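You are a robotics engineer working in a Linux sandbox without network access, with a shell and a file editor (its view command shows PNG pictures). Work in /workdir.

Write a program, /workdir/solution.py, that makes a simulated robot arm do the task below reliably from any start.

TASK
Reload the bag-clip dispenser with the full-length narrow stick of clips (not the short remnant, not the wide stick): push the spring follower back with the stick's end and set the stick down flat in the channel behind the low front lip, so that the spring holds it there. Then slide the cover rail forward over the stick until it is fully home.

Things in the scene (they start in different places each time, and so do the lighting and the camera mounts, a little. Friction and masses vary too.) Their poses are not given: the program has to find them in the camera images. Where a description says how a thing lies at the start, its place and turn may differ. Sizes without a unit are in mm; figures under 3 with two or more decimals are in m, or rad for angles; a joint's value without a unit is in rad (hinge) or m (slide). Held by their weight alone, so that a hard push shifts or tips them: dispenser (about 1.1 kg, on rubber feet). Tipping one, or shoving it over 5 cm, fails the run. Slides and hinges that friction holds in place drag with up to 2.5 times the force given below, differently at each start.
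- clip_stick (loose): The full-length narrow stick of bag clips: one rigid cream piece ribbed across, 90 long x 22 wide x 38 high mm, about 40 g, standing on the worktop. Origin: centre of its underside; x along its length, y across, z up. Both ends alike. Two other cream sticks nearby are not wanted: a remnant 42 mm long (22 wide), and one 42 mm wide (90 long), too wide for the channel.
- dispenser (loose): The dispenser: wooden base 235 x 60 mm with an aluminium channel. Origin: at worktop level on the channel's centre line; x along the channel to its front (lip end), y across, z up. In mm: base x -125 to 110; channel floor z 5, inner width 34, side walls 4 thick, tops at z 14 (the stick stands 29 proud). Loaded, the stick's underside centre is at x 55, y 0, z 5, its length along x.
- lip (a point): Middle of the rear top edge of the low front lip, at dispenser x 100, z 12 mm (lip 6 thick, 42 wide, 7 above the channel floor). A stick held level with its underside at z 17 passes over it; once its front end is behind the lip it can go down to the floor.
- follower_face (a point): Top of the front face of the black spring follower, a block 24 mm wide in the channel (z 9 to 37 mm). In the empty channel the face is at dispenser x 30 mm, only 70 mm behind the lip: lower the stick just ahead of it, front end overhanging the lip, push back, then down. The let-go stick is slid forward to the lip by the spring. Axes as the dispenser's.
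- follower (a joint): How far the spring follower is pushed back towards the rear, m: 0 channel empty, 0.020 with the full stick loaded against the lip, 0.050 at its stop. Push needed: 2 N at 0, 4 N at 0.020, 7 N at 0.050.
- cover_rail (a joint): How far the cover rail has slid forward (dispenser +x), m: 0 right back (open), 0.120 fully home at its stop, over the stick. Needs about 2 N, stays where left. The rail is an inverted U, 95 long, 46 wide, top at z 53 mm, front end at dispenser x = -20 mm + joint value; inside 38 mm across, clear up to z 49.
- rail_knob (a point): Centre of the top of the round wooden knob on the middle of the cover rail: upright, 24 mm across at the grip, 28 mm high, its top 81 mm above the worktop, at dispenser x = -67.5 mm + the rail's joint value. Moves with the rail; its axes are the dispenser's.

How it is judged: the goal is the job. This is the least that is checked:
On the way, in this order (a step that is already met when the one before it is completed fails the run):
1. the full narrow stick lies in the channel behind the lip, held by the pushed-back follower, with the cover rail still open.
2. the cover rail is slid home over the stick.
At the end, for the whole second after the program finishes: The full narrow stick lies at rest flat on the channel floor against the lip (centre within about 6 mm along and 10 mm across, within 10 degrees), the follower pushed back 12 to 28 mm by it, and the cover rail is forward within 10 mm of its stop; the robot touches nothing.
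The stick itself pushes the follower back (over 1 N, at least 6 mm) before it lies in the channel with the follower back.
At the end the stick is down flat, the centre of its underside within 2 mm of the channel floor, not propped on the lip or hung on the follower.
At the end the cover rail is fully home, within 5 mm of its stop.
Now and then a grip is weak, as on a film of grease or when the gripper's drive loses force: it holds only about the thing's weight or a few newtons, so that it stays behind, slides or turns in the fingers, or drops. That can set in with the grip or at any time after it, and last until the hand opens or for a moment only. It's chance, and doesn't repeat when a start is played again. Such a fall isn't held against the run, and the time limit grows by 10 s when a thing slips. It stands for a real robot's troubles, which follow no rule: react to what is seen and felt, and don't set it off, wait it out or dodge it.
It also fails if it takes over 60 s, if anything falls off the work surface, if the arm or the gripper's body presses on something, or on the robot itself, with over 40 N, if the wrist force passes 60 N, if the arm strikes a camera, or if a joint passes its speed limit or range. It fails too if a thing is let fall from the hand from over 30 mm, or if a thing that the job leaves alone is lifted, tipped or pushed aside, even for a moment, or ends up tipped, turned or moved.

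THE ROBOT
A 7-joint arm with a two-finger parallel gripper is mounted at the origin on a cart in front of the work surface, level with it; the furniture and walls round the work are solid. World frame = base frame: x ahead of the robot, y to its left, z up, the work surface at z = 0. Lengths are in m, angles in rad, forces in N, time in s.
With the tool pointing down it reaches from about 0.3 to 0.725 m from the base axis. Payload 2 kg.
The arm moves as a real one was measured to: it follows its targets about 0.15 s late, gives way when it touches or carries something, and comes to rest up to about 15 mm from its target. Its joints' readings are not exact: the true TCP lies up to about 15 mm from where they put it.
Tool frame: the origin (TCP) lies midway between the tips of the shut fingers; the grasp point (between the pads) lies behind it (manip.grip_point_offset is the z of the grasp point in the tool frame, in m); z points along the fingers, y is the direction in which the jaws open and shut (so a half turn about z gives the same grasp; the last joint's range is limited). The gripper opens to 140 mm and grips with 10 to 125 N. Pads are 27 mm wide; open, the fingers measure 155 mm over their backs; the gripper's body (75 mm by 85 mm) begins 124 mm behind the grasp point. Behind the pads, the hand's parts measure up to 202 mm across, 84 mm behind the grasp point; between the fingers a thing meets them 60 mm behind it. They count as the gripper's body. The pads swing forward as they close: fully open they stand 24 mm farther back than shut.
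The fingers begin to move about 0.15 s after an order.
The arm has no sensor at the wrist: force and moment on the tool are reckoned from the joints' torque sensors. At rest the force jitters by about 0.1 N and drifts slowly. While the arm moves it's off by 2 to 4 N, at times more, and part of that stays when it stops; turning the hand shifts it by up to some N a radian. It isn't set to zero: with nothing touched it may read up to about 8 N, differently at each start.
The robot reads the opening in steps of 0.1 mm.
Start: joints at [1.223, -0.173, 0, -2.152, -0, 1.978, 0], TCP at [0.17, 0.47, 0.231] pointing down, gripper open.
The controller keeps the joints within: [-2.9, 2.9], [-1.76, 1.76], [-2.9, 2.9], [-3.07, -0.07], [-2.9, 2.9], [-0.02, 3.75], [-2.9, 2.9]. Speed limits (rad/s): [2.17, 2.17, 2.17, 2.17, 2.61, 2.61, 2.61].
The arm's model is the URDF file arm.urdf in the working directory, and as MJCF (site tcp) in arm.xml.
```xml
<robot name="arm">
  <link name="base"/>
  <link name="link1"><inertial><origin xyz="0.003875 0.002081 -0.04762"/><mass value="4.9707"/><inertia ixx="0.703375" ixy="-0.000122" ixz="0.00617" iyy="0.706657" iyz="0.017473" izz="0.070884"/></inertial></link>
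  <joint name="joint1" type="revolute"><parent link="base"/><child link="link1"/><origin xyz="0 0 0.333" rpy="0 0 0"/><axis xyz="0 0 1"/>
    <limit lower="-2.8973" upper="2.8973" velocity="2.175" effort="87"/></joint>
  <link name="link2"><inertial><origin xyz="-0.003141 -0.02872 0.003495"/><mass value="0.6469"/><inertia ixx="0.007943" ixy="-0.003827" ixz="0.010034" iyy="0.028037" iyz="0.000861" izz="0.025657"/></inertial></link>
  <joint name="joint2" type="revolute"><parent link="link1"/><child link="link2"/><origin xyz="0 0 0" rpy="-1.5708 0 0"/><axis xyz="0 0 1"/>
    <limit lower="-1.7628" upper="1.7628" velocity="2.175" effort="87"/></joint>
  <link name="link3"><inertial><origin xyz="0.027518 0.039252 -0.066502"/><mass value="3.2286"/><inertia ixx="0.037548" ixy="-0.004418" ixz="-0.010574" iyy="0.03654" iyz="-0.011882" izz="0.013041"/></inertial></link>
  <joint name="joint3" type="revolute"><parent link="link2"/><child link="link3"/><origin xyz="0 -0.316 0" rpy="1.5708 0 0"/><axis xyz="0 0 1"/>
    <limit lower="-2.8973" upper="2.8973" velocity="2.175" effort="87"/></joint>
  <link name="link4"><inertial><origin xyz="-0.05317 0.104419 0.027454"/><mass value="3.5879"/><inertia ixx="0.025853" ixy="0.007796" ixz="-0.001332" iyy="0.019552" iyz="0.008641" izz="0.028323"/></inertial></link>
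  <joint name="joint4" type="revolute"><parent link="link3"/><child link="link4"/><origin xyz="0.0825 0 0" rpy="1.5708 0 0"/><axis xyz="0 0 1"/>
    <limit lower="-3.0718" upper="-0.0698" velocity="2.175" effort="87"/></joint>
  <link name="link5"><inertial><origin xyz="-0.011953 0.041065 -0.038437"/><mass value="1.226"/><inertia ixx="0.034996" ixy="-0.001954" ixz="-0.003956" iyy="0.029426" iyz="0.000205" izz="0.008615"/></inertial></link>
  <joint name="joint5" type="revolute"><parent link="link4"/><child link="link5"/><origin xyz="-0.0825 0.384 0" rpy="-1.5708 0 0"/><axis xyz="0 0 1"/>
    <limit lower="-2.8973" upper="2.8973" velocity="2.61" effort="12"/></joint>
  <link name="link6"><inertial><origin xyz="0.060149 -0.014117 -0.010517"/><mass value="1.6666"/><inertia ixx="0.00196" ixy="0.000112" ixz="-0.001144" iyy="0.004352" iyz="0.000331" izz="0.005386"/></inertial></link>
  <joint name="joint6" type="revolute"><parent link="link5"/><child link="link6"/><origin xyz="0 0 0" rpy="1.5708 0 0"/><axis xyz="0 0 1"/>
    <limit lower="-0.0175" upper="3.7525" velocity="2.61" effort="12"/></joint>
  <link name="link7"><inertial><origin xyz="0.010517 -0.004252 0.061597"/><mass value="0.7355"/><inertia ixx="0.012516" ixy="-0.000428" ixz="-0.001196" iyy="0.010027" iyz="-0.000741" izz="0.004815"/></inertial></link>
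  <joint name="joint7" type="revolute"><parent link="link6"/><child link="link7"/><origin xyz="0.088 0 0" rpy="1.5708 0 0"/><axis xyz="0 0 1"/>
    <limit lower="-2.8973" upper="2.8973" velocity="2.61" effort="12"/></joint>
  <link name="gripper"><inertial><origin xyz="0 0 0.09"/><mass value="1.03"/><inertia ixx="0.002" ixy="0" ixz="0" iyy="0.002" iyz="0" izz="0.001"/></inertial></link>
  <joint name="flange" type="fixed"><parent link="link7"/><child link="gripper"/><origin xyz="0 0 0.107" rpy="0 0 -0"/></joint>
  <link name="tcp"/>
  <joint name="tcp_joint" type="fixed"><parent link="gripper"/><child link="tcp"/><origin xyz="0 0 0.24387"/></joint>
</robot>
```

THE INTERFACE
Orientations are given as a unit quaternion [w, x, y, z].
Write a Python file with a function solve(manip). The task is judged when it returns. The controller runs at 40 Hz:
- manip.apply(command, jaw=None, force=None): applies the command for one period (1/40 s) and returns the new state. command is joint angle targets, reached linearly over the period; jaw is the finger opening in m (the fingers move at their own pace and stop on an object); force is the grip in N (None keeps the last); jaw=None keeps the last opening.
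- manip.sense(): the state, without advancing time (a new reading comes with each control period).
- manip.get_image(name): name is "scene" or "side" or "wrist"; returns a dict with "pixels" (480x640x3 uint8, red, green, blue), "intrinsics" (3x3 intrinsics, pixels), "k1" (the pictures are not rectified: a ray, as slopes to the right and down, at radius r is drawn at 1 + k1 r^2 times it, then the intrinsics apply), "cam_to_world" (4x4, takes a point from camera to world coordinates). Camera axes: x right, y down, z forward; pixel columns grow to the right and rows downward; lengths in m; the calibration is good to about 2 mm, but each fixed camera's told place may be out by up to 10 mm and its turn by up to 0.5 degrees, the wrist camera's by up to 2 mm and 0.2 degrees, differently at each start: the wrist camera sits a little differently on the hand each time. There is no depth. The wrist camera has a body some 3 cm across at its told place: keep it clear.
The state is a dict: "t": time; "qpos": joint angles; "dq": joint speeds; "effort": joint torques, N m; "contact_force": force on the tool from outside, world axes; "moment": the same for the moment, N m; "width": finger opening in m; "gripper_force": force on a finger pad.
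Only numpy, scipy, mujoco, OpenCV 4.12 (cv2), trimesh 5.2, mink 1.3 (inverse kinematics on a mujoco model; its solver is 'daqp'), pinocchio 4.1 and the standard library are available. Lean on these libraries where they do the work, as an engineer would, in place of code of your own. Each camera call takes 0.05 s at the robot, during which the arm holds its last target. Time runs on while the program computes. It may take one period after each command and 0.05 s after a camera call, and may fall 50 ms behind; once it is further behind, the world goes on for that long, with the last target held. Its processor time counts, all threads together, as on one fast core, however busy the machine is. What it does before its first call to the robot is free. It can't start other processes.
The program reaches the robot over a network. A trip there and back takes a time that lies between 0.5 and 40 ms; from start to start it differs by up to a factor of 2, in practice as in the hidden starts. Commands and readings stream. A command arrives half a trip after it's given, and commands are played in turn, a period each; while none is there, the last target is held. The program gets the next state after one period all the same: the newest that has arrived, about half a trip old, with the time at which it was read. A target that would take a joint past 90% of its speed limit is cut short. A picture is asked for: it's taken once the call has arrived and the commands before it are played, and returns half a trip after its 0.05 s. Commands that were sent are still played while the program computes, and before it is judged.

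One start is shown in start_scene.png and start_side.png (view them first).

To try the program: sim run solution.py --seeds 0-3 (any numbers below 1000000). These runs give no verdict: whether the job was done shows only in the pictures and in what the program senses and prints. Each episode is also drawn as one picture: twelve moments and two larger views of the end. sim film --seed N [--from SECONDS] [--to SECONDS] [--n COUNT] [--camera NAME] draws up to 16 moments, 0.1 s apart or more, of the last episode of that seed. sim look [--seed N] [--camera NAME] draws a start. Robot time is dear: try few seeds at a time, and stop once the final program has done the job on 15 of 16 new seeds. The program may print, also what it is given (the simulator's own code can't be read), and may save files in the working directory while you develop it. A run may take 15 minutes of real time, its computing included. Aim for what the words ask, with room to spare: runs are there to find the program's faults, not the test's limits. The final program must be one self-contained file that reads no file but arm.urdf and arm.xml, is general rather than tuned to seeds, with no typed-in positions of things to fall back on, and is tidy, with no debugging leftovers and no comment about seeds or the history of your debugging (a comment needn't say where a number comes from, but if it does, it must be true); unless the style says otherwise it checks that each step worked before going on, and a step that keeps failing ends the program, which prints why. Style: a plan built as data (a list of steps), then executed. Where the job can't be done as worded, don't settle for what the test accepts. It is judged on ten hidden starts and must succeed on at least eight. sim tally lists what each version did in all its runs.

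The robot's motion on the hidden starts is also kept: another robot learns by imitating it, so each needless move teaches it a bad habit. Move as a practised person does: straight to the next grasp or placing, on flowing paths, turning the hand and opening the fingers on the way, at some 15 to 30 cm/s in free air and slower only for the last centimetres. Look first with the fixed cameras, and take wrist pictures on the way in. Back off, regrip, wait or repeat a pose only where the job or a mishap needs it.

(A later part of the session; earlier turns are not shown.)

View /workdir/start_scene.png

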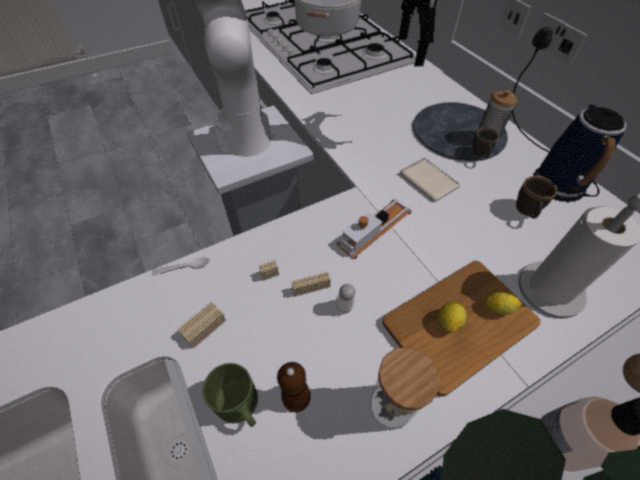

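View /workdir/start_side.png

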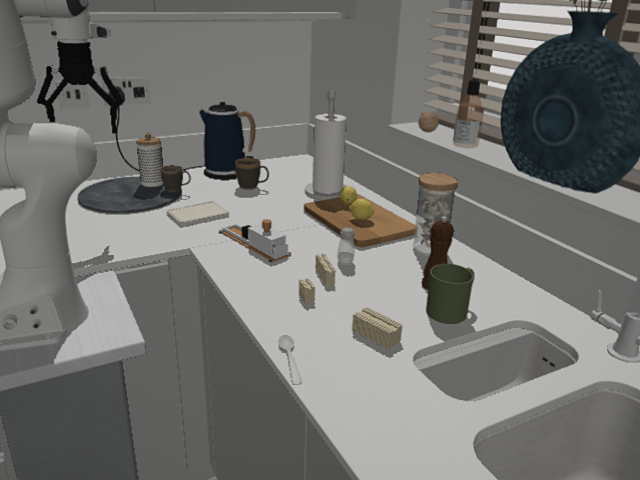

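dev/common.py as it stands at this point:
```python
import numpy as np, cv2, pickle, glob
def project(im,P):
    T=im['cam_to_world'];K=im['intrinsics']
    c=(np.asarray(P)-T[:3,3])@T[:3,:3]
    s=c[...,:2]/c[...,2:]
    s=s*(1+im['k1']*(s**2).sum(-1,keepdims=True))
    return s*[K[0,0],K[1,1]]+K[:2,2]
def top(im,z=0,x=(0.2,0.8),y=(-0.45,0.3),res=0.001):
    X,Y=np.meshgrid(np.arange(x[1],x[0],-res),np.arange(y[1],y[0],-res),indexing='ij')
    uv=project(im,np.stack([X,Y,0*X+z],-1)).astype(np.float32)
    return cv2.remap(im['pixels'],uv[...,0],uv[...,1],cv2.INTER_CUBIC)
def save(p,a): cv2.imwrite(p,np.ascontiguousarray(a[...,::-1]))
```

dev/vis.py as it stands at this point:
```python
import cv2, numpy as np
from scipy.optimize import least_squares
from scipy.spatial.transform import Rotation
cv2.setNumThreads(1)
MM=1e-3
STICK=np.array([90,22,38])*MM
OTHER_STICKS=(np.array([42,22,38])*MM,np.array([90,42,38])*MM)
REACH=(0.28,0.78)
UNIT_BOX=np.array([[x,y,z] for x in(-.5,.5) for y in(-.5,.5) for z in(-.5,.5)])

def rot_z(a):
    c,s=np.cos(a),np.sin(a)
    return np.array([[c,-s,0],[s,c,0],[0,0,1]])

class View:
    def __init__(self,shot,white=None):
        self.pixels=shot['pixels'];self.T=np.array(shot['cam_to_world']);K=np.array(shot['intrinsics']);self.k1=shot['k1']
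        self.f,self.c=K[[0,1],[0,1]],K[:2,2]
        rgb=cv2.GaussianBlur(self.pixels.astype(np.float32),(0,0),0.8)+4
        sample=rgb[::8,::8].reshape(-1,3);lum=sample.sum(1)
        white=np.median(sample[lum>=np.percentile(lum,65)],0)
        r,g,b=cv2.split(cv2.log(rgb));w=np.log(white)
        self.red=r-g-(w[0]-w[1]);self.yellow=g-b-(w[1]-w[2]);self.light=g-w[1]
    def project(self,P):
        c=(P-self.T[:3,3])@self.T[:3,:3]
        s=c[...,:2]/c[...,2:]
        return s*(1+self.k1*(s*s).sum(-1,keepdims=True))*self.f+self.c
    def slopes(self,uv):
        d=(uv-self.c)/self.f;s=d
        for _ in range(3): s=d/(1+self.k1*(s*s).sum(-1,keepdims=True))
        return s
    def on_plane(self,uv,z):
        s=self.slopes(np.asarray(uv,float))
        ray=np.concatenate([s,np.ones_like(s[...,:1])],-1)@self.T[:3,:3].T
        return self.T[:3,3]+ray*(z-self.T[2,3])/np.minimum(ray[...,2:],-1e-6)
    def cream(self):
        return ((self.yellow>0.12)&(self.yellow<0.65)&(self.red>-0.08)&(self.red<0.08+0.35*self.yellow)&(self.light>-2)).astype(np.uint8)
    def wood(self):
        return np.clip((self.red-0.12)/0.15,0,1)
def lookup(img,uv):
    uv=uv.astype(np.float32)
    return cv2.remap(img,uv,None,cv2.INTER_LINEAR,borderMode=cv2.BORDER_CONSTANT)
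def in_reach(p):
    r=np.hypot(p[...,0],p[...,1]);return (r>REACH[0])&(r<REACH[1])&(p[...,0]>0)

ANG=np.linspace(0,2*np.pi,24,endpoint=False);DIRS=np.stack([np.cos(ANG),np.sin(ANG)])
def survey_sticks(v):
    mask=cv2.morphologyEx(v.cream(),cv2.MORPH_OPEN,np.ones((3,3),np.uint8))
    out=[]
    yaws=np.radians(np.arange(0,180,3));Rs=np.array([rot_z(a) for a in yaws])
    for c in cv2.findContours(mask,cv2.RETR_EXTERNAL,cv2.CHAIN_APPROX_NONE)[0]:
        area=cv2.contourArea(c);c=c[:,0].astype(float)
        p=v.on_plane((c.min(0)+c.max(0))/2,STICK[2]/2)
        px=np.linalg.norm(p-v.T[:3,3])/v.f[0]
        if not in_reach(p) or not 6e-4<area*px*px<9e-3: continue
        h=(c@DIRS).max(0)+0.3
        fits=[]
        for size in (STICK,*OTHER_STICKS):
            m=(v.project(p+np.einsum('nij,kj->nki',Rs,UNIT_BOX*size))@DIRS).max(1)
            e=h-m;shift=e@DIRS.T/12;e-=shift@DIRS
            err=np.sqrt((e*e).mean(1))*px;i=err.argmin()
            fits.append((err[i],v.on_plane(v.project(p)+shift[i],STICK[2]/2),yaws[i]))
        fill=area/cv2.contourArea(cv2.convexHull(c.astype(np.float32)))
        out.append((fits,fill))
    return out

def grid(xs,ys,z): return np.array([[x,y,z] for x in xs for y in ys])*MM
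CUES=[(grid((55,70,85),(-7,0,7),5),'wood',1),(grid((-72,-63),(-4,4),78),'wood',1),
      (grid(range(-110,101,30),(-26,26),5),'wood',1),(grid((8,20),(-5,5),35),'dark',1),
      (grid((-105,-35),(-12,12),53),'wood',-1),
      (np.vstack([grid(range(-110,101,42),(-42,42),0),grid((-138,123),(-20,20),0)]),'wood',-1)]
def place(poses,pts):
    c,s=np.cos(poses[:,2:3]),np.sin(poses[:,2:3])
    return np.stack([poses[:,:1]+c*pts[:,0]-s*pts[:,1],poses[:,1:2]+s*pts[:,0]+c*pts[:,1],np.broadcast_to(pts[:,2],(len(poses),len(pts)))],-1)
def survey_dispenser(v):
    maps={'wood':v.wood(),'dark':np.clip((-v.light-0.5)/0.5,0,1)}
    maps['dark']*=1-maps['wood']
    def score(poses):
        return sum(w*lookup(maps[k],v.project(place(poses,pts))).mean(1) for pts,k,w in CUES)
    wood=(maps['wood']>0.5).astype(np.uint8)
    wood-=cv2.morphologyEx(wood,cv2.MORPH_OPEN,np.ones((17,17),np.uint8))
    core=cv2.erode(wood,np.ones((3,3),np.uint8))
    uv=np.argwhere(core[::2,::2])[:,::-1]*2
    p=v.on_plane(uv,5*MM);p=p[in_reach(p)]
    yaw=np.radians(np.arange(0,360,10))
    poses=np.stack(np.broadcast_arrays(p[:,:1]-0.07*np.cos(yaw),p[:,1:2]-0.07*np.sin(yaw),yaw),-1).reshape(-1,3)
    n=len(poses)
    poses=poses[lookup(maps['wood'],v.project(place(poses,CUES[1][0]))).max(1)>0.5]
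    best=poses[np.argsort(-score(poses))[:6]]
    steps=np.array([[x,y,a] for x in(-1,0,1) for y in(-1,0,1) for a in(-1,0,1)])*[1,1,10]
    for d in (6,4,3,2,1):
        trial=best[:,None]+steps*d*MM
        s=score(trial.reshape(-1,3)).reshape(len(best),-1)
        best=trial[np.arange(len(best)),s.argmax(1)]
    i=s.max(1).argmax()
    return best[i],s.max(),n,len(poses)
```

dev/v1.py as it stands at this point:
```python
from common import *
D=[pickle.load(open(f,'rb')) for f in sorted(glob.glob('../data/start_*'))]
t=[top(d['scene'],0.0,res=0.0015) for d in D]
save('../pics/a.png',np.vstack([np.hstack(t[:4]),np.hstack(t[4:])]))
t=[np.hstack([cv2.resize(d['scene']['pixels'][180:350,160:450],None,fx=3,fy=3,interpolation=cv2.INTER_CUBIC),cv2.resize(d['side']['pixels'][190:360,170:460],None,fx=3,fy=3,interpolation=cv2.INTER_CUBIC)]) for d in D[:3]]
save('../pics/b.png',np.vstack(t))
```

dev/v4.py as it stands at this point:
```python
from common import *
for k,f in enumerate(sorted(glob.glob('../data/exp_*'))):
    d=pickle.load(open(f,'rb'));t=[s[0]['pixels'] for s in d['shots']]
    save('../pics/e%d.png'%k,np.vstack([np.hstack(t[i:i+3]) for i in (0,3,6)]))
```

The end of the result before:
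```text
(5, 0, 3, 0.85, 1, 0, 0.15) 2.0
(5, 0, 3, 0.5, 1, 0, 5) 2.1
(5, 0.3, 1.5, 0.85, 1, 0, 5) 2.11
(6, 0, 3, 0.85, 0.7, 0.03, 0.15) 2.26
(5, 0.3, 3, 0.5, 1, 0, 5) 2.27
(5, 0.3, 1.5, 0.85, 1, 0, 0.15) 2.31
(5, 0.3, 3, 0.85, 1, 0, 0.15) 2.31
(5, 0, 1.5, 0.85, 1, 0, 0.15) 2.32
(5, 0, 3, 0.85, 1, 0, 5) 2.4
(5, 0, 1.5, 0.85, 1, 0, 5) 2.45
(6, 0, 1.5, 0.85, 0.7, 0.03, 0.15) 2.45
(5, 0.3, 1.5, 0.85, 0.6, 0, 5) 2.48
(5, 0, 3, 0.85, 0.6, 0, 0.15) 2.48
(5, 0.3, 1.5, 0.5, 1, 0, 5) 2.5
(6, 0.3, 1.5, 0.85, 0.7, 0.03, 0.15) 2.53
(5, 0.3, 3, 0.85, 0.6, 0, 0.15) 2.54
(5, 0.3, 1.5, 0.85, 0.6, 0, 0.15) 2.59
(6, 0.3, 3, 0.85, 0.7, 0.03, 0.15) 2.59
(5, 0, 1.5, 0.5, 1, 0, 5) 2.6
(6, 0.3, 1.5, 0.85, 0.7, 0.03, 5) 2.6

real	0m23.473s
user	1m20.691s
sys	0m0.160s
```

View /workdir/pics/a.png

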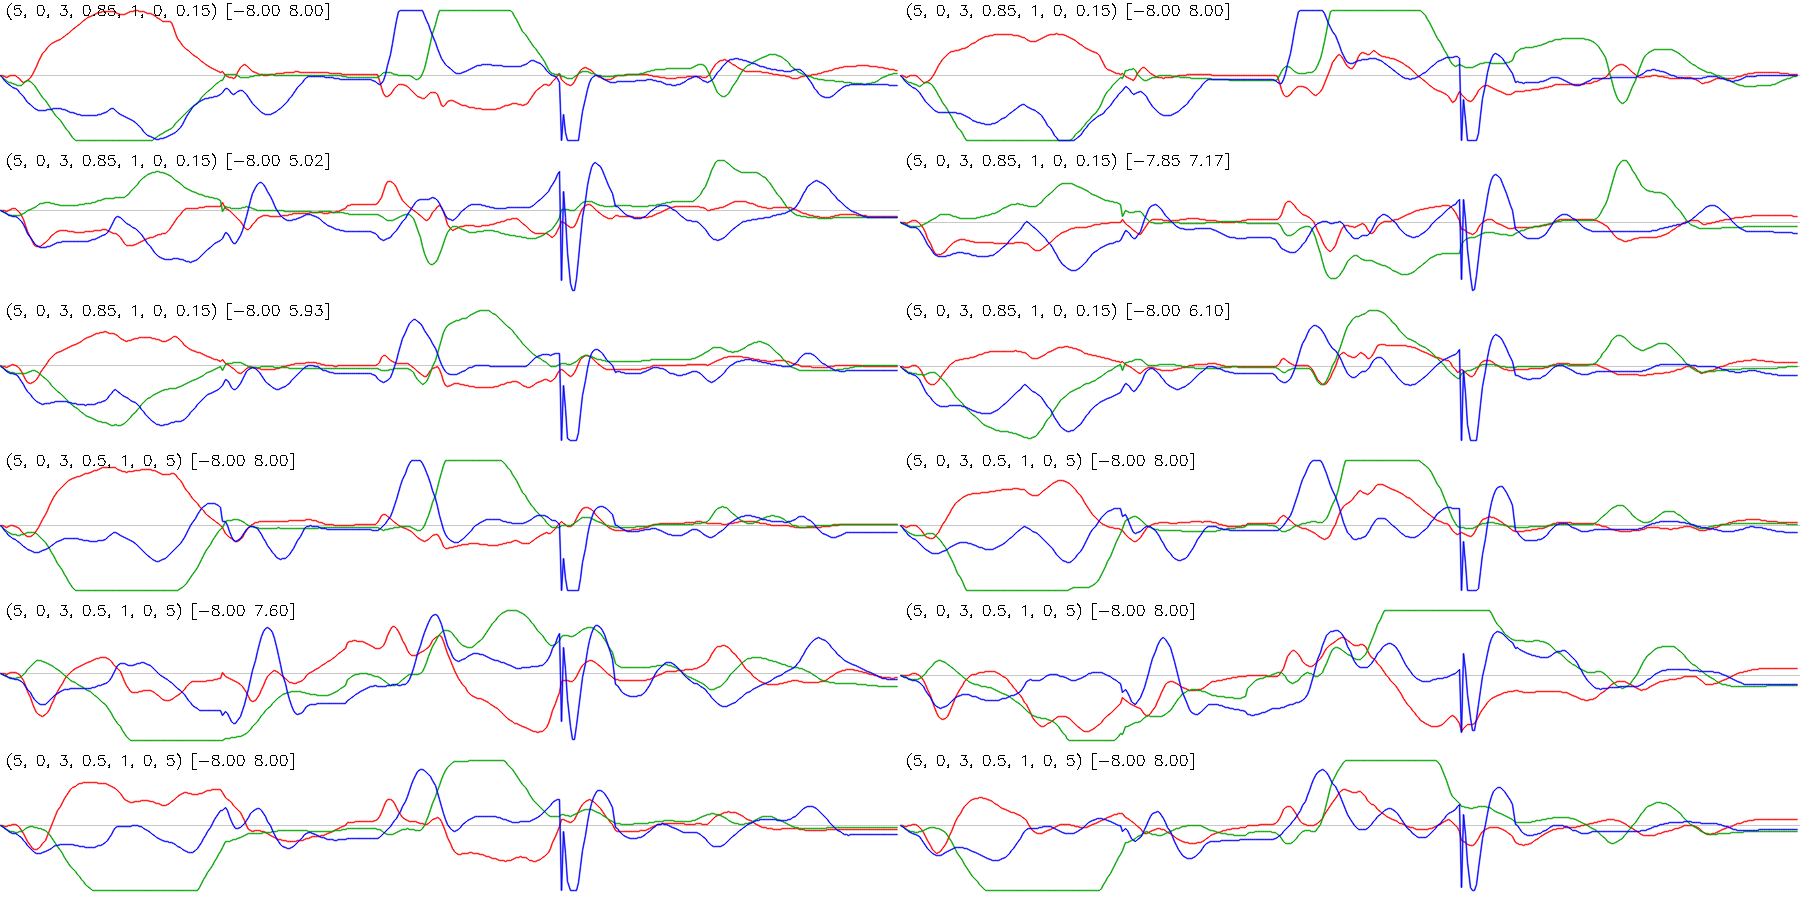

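```bash
cd /workdir/dev; cat > vis.py <<'E'
from dataclasses import dataclass
import cv2, numpy as np
from scipy.spatial.transform import Rotation
cv2.setNumThreads(1)
MM = 1e-3
STICK = np.array([90, 22, 38]) * MM
OTHER_STICKS = (np.array([42, 22, 38]) * MM, np.array([90, 42, 38]) * MM)
UNIT_BOX = np.array([[x, y, z] for x in (-.5, .5) for y in (-.5, .5) for z in (-.5, .5)])
REACH = (0.28, 0.78)

def frame(position=(0, 0, 0), yaw=0.0, pitch=0.0, roll=0.0):
    T = np.eye(4)
    T[:3, :3] = Rotation.from_euler("ZYX", [yaw, pitch, roll]).as_matrix()
    T[:3, 3] = position
    return T

def carry(T, points):
    return points @ T[:3, :3].T + T[:3, 3]

def heading(T):
    return np.arctan2(T[1, 0], T[0, 0])

def ramp(x, zero, one):
    return np.clip((x - zero) / (one - zero), 0, 1)

def in_reach(p):
    r = np.hypot(p[..., 0], p[..., 1])
    return (r > REACH[0]) & (r < REACH[1]) & (p[..., 0] > 0)

def sample(image, uv):
    return cv2.remap(image, uv.astype(np.float32), None, cv2.INTER_LINEAR)

class View:
    """One picture: its camera geometry and maps (0 to 1) of the materials it shows."""

    def __init__(self, shot, on_wrist=False):
        self.pixels = shot["pixels"]
        self.pose, K = np.array(shot["cam_to_world"]), np.array(shot["intrinsics"])
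        self.eye, self.focal, self.centre, self.k1 = self.pose[:3, 3], K[0, 0], K[:2, 2], shot["k1"]
        rgb = self.pixels.astype(np.float32) + 6
        coarse = rgb[::8, ::8].reshape(-1, 3)
        brightness = coarse.min(axis=1)
        white = np.log(np.median(coarse[brightness >= np.percentile(brightness, 75)], axis=0))
        r, g, b = (c - w for c, w in zip(cv2.split(cv2.GaussianBlur(cv2.log(rgb), (5, 5), 0.8)), white))
        red, yellow = r - g, g - b
        self.red,self.yellow,self.r=red,yellow,r
        self.wood = ramp(red, 0.08, 0.32) * ramp(r, -2.2, -1.8)
        self.dark = ramp(r, -0.6, -1.0) * (1 - self.wood)
        self.cream = (ramp(yellow, 0.04, 0.17) * ramp(red - 0.35 * yellow, 0.12, 0.06)
                      * ((red > -0.09) & (yellow < 0.7) & (r > -1.9)))
        self.clear = np.ones_like(r)
        if on_wrist:
            black = cv2.morphologyEx(((r < -1.4) & (cv2.blur(red, (5, 5)) < 0.25)).astype(np.uint8),
                                     cv2.MORPH_OPEN, np.ones((5, 5), np.uint8))
            count, labels = cv2.connectedComponents(black)
            is_hand = np.zeros(count, bool)
            is_hand[labels[-1]] = True
            is_hand[0] = False
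            self.clear -= cv2.dilate(is_hand[labels].astype(np.uint8), np.ones((3, 3), np.uint8))
            self.cream *= self.clear
            self.dark *= self.clear
            self.wood *= self.clear

    def project(self, points):
        c = (points - self.eye) @ self.pose[:3, :3]
        s = c[..., :2] / c[..., 2:]
        return s * (1 + self.k1 * np.minimum((s * s).sum(-1, keepdims=True), 2)) * self.focal + self.centre

    def on_plane(self, uv, z):
        s = drawn = (uv - self.centre) / self.focal
        for _ in range(3):
            s = drawn / (1 + self.k1 * (s * s).sum(-1, keepdims=True))
        ray = np.concatenate([s, np.ones_like(s[..., :1])], -1) @ self.pose[:3, :3].T
        return self.eye + ray * (z - self.eye[2]) / np.minimum(ray[..., 2:], -1e-6)


def find_edges(view, material, clear, points, outward, reach):
    """Where `material` ends near each projected point, searching along its outward direction."""
    uv = view.project(points)
    steps = np.arange(-reach - 3, reach + 3.1, 0.5)
    line = uv[:, None] + steps[:, None] * outward[:, None]
    profile, seen = sample(material, line), sample(clear, line)
    kernel = np.array([[.5, 1, 1, 1, 1, 1, 0, -1, -1, -1, -1, -1, -.5]]) / 5.5
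    drop = cv2.filter2D(profile, -1, kernel) * (cv2.erode(seen, np.ones((1, 13))) > 0.5)
    best = (drop - 0.2 * np.abs(steps) / reach)[:, 6:-6].argmax(axis=1) + 6
    rows = np.arange(len(uv))
    window = profile[rows[:, None], best[:, None] + np.arange(-6, 7)]
    high, low = window[:, :2].mean(axis=1, keepdims=True), window[:, -2:].mean(axis=1, keepdims=True)
    covered = np.clip((window - low) / np.maximum(high - low, 0.1), 0, 1).sum(axis=1)
    offset = steps[best] + 0.5 * (covered - 6.5)
    visible = seen[:, len(steps) // 2 - 6:len(steps) // 2 + 7].min(axis=1) > 0.5
    return uv + offset[:, None] * outward, drop[rows, best] > 0.45, visible


def outward_normals(view, points, tangents):
    """Image normals of edges that have their material on the left, seen from the camera."""
    t = view.project(points + MM * tangents) - view.project(points)
    t /= np.linalg.norm(t, axis=1, keepdims=True) + 1e-9
    return np.stack([-t[:, 1], t[:, 0]], axis=1)


def fit_edges(views, edges, pose_of, spread, reaches=(8, 4, 3)):
    """Robust Gauss-Newton fit of a pose to picture edges.

    pose_of(x) is the pose for parameters x, which are expected within `spread` of zero;
    edges(view, pose) gives the material map, the unobstructed map, and edge points and tangents
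    in the thing's frame. Returns the parameters and the share of visible edge points that agree.
    """
    spread = np.asarray(spread, float)
    x = np.zeros(len(spread))
    for reach in reaches:
        T, matches, visible = pose_of(x * spread), [], 0
        for view in views:
            material, clear, points, tangents = edges(view, T)
            normals = outward_normals(view, carry(T, points), tangents @ T[:3, :3].T)
            uv, found, seen = find_edges(view, material, clear, carry(T, points), normals, reach)
            matches.append((view, points[found], uv[found], normals[found]))
            visible += (seen | found).sum()

        def errors(x):
            T = pose_of(x * spread)
            return np.concatenate([((v.project(carry(T, p)) - uv) * n).sum(axis=1) for v, p, uv, n in matches])

        e = errors(x)
        J = np.stack([errors(x + 0.01 * d) - e for d in np.eye(len(x))], axis=1) / 0.01
        step = np.zeros(len(x))
        for scale in (reach, reach / 2, reach / 3, reach / 4):
            w = 0.25 / (1 + ((e + J @ step) / scale) ** 2)
            step = -np.linalg.solve((J.T * w) @ J + np.eye(len(x)), (J.T * w) @ e + x)
        x += step
    e = errors(x)
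    global DBG; DBG=(matches,e)
    return x * spread, (np.abs(e) < 1.5).sum() / max(visible, 20)


def stick_edges(view, T):
    corners = UNIT_BOX * STICK
    uv = view.project(carry(T, corners))
    hull = cv2.convexHull(uv.astype(np.float32), clockwise=True, returnPoints=False)[:, 0]
    points, tangents = [], []
    for i, j in zip(hull, np.roll(hull, -1)):
        count = int(np.clip(np.linalg.norm(uv[j] - uv[i]) / 3, 1, 16))
        along = 0.12 + 0.76 * (np.arange(count)[:, None] + 0.5) / count
        points.append(corners[i] + along * (corners[j] - corners[i]))
        tangents.append(np.tile(corners[j] - corners[i], (count, 1)))
    tangents = np.vstack(tangents)
    return view.cream, view.clear, np.vstack(points), tangents / np.linalg.norm(tangents, axis=1, keepdims=True)


ANGLES = np.linspace(0, 2 * np.pi, 24, endpoint=False)
COMPASS = np.stack([np.cos(ANGLES), np.sin(ANGLES)])
YAWS = np.radians(np.arange(0, 180, 3))
TURNS = Rotation.from_euler("z", YAWS[:, None]).as_matrix()

def cream_outlines(view):
    mask = cv2.morphologyEx((view.cream > 0.4).astype(np.uint8), cv2.MORPH_OPEN, np.ones((3, 3), np.uint8))
    for contour in cv2.findContours(mask, cv2.RETR_EXTERNAL, cv2.CHAIN_APPROX_NONE)[0]:
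        outline = contour[:, 0].astype(float)
        place = view.on_plane((outline.min(axis=0) + outline.max(axis=0)) / 2, STICK[2] / 2)
        pixel = (place - view.eye) @ view.pose[:3, 2] / view.focal
        if in_reach(place) and 6e-4 < cv2.contourArea(contour) * pixel ** 2 < 9e-3:
            yield outline, place, pixel

def match_box(view, outline, place, pixel, size):
    """Best (misfit, pose) of a level box of this size for an outline, by their extents all round."""
    place = view.on_plane(view.project(place), size[2] / 2)
    corners = np.einsum("nij,kj->nki", TURNS, UNIT_BOX * (size - 6 * MM))
    e = (outline @ COMPASS).max(axis=0) - (view.project(place + corners) @ COMPASS).max(axis=1)
    shift = e @ COMPASS.T * 2 / len(ANGLES)
    e = (e - shift @ COMPASS) * pixel - 3 * MM
    misfit = np.hypot(e.std(axis=1), 0.5 * e.mean(axis=1))
    i = misfit.argmin()
    return misfit[i], frame(view.on_plane(view.project(place) + shift[i], size[2] / 2), YAWS[i]), e[i].mean()

def grid(xs, ys, z):
    return np.array([[x, y, z] for x in xs for y in ys]) * MM

FLOOR_CUE = grid((55, 70, 85), (-7, 0, 7), 5)
KNOB_CUE = grid((-72, -63), (-4, 4), 78)
CUES = ((FLOOR_CUE, "wood", 1), (KNOB_CUE, "wood", 1),
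        (grid(range(-110, 101, 30), (-26, 26), 5), "wood", 1),
        (grid((8, 22), (-6, 6), 35), "dark", 1),
        (grid((-105, -35, -25), (-12, 12), 53), "wood", -1),
        (np.vstack([grid(range(-110, 101, 42), (-38, 38), 0), grid((-138, 120), (-20, 20), 0)]), "wood", -1))

def cue_score(view, poses, cues=CUES, z=0.0):
    c, s = np.cos(poses[:, 2:]), np.sin(poses[:, 2:])
    score = 0
    for points, material, sign in cues:
        x, y, h = points.T
        world = np.stack(np.broadcast_arrays(poses[:, :1] + c * x - s * y, poses[:, 1:2] + s * x + c * y, h + z), -1)
        score = score + sign * sample(getattr(view, material), view.project(world)).mean(axis=1)
    return score

def climb(view, poses, z=0.0):
    best = poses[np.argsort(-cue_score(view, poses, z=z))[:4]]
    moves = UNIT_STEPS * [MM, MM, 0.01]
    for size in (5, 4, 3, 2, 1):
        trials = best[:, None] + size * moves
        scores = cue_score(view, trials.reshape(-1, 3), z=z).reshape(len(best), -1)
        best = trials[np.arange(len(best)), scores.argmax(axis=1)]
    x, y, yaw = best[scores.max(axis=1).argmax()]
    return scores.max(), frame((x, y, z), yaw)
UNIT_STEPS = np.array([[x, y, a] for x in (0, -1, 1) for y in (0, -1, 1) for a in (0, -1, 1)])

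def search_dispenser(view):
    wood = (view.wood > 0.5).astype(np.uint8)
    wood -= cv2.morphologyEx(wood, cv2.MORPH_OPEN, np.ones((17, 17), np.uint8))
    uv = np.argwhere(cv2.erode(wood, np.ones((3, 3), np.uint8))[::2, ::2])[:, ::-1] * 2
    floor = view.on_plane(uv, 5 * MM)
    floor = floor[in_reach(floor)][:800]
    yaw, x = np.radians(np.arange(0, 360, 10)), FLOOR_CUE[:, 0].mean()
    poses = np.stack(np.broadcast_arrays(floor[:, :1] - x * np.cos(yaw), floor[:, 1:2] - x * np.sin(yaw), yaw), -1).reshape(-1, 3)
    poses = poses[np.argsort(-cue_score(view, poses, CUES[1:2]))[:800]]
    return climb(view, poses)

def segments(*lines):
    points, tangents = [], []
    for a, b, count in lines:
        points.append(np.linspace(a, b, count) * MM)
        tangents.append(np.tile(np.subtract(b, a) / np.linalg.norm(np.subtract(b, a)), (count, 1)))
    return np.vstack(points), np.vstack(tangents)

# wood on the left seen from above
BASE_EDGES = segments(((-105, -30, 4), (92, -30, 4), 24), ((92, 30, 4), (-105, 30, 4), 24),
                      ((110, -26, 4), (110, 26, 4), 12), ((-125, 26, 4), (-125, -26, 4), 12))
OPEN_EDGES = segments(((-20, 12, 53), (-20, 6, 53), 4), ((-20, -6, 53), (-20, -12, 53), 4))

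def dispenser_edges(view, T):
    points, tangents = BASE_EDGES
    eye = carry(np.linalg.inv(T), view.eye)
    hidden = np.zeros(len(points), bool)
    for z in (20 * MM, 35 * MM, 53 * MM):
        at = points + (eye - points) * ((z - points[:, 2:]) / (eye[2] - points[:, 2:]))
        hidden |= (np.abs(at[:, 1]) < 25 * MM) & (at[:, 0] < -18 * MM) & (at[:, 0] > -127 * MM)
    points, tangents = np.vstack([points[~hidden], OPEN_EDGES[0]]), np.vstack([tangents[~hidden], OPEN_EDGES[1]])
    return view.wood, view.clear, points, tangents

def refine_dispenser(view, T):
    shifts = np.array([[x, y, a] for x in range(-24, 25, 6) for y in range(-24, 25, 6) for a in (-60, 0, 60)]) * MM
    _, T = climb(view, [*T[:2, 3], heading(T)] + shifts, T[2, 3])
    pose_of = lambda x: T @ frame(x[:3], x[3])
    x, agree = fit_edges([view], dispenser_edges, pose_of, [0.01, 0.01, 0.008, 0.1])
    return pose_of(x), agree
E
cat > v6.py <<'E'
from common import *
import vis,time
from vis import *
np.set_printoptions(precision=1,suppress=True,linewidth=220)
D=[pickle.load(open(f,'rb')) for f in sorted(glob.glob('../data/start_*'))]
for d in D:
  o=''
  for n in ('scene','side'):
    v=View(d[n]);S=[[match_box(v,*c,s) for s in (STICK,*OTHER_STICKS)] for c in cream_outlines(v)];S.sort(key=lambda s:s[0][0])
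    o+=' | '.join(' '.join('%.1f'%(f[0]*1e3) for f in s) for s in S[:2])+' m%.1f'%(S[0][0][2]*1e3)+str(S[0][0][1][:2,3]*1e3)+'    '
    if n=='scene': r=search_dispenser(v);o+='%.2f '%r[0]+str(r[1][:2,3]*1e3)+'   '
  print(o)
def draw(v):
    im=cv2.resize(v.pixels,None,fx=2,fy=2,interpolation=cv2.INTER_CUBIC);M,e=vis.DBG
    for uv,r in zip(np.vstack([m[2] for m in M]),e): cv2.circle(im,tuple(np.round(uv*2+0.5).astype(int)),2,(0,255,0) if abs(r)<0.7 else (0,100,255) if abs(r)<1.5 else (255,0,0),-1)
    return im[:700,440:840]
ims=[]
for f in sorted(glob.glob('../data/exp_*')):
    d=pickle.load(open(f,'rb'));T=search_dispenser(View(d['scene']))[1];print(T[:3,3]*1e3,np.degrees(heading(T)));row=[]
    for k in (0,1,2,7,8):
        t=time.process_time();v=View(d['shots'][k][0],True);t1=time.process_time();F,a=refine_dispenser(v,T);print(k,F[:3,3]*1e3,'%.1f %.2f'%(np.degrees(heading(F)),a),int((t1-t)*1e3),int((time.process_time()-t1)*1e3));row.append(draw(v))
    ims.append(np.hstack(row))
save('../pics/a.png',np.vstack(ims))
E
OMP_NUM_THREADS=1 python v6.py
```

View /workdir/pics/a.png

```text
1.6 9.0 4.9 | 3.1 10.1 1.9 m-2.8[ 453.2 -240. ]    3.35 [532.7 205.3]   1.3 9.0 3.7 | 2.0 8.9 1.5 m-2.0[ 443.3 -251.5]    
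2.0 9.1 5.5 | 2.8 10.7 1.7 m-3.5[ 560.1 -106.5]    3.02 [488.7  87.2]   1.5 4.6 4.6 | 2.8 7.4 1.2 m-2.6[ 561.9 -119.7]    
1.8 8.8 5.2 | 3.2 9.2 1.9 m-2.6[ 444.6 -231.2]    3.04 [574.5 133.5]   8.1 1.3 8.7 | 17.4 26.5 16.8 m-10.3[ 639.6 -202.5]    
1.7 8.5 5.3 | 2.5 9.9 1.8 m-2.6[581.9 -41.5]    3.39 [530.2 169.4]   1.1 8.5 3.2 | 2.8 7.8 0.8 m-1.4[593.  -31.4]    
1.1 9.1 4.9 | 3.7 11.7 1.0 m-1.2[ 641.3 -140.3]    3.45 [554.9 192.6]   0.9 9.1 2.8 | 2.4 10.4 0.8 m-1.0[ 641.4 -125.4]    
1.5 8.1 5.4 | 3.3 10.9 1.2 m-2.7[ 545.3 -166.3]    3.42 [590.2 147.9]   1.4 9.4 3.4 | 2.3 8.2 1.2 m-2.6[ 549.2 -170.4]    
1.7 8.8 5.3 | 3.2 9.4 1.6 m-3.3[566.6 -75.9]    3.16 [475.4 156.5]   9.1 0.9 9.2 | 15.6 25.7 14.9 m-10.4[ 526.9 -318.9]    
1.5 8.0 5.5 | 2.8 10.0 1.9 m-2.3[ 495.8 -225.3]    3.27 [590.6 113.9]   1.5 9.3 3.6 | 3.0 6.6 1.2 m-2.8[ 497.5 -223.1]    
1.5 8.8 5.5 | 3.0 9.7 1.8 m-2.8[ 668.6 -157. ]    3.21 [556.4 151.5]   1.6 9.4 3.7 | 7.1 1.4 9.0 m-3.1[ 670.7 -149.8]    
0.9 8.6 4.8 | 3.5 10.7 1.2 m-1.5[ 501.6 -228.5]    3.38 [446.1  57.9]   6.5 1.4 8.5 | 11.1 17.3 9.6 m-10.0[483.8 -96.5]    
1.2 8.0 4.9 | 3.2 11.2 1.1 m-1.7[498.2 -44.5]    3.14 [461.9 236.7]   7.4 1.2 9.2 | 15.0 23.4 14.0 m-11.6[ 491.3 -363.8]    
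1.6 9.9 5.0 | 3.2 11.3 1.3 m-2.7[ 527.8 -206.1]    3.48 [615.  123.6]   1.8 5.1 5.2 | 2.0 9.4 1.6 m-3.2[ 523.3 -207.9]    
1.6 7.3 5.1 | 3.2 10.3 1.7 m-2.4[ 418.2 -223.4]    2.94 [559.8 212.8]   1.4 9.7 3.6 | 3.0 6.8 1.3 m-2.6[ 404.5 -216.9]    
2.1 9.6 4.5 | 2.2 8.2 5.9 m-2.2[ 466.6 -152. ]    2.05 [468.4 258.7]   1.2 9.4 3.3 | 2.7 7.4 1.2 m-2.2[ 651.4 -225.7]    
1.7 7.5 5.3 | 2.9 10.9 1.3 m-2.8[ 482.9 -115.4]    3.43 [550.1 114.6]   1.5 9.4 3.3 | 3.2 7.7 1.1 m-2.8[ 483.3 -116.8]    
1.2 9.6 4.8 | 3.1 10.8 1.5 m-2.0[ 595.4 -145.8]    3.42 [444.8 229.5]   1.4 4.4 4.8 | 2.2 9.8 1.1 m-2.3[ 588.5 -152.2]    
1.2 8.8 5.2 | 3.1 10.6 1.4 m-2.2[ 527.7 -298.7]    3.08 [567.4  70.1]   1.0 10.0 3.0 | 3.8 6.7 0.8 m-1.6[ 515.1 -306.3]    
1.2 8.1 5.0 | 3.7 10.2 1.2 m-1.9[568.1 -37.1]    3.25 [646.7 149.9]   1.1 9.5 2.8 | 1.5 10.3 1.1 m-1.3[564.  -44.9]    
1.9 8.4 5.6 | 2.9 9.9 2.0 m-3.4[ 454.  -241.2]    2.84 [573.9 242.2]   1.0 9.9 3.3 | 3.7 6.5 1.1 m-1.5[ 448.3 -229.7]    
1.5 8.2 5.3 | 3.2 10.3 1.5 m-2.4[ 428.2 -206.9]    3.32 [508.7 225.2]   1.0 7.5 3.8 | 2.5 7.2 1.1 m-1.6[ 439.3 -204.7]    
[488.7  87.2   0. ] 69.42704220486917
0 [505.   66.3  10.2] 66.8 0.84 13 6
1 [508.6  75.4   6.4] 66.8 0.85 9 6
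2 [508.4  75.    7.2] 66.9 0.83 10 6
7 [508.4  76.2   6.4] 66.9 0.88 10 6
8 [504.   68.6   6.7] 67.1 0.81 11 6
[532.7 205.3   0. ] 111.14591559026165
0 [536.8 198.4   8. ] 109.7 0.83 8 6
1 [532.7 207.    4.9] 109.7 0.77 8 6
2 [532.7 206.6   4.8] 109.6 0.79 8 6
7 [532.5 207.5   5.2] 109.7 0.88 9 6
8 [531.7 209.5   5.9] 109.9 0.84 11 6
[530.2 169.4   0. ] 72.55154866329929
0 [543.9 153.    3. ] 70.2 0.90 9 6
1 [540.5 154.9   3.8] 70.2 0.98 8 6
2 [540.5 154.7   6.2] 70.2 0.82 8 6
7 [540.1 156.    4. ] 70.2 0.98 9 6
8 [540.1 157.8   5.9] 70.4 0.92 9 6
```

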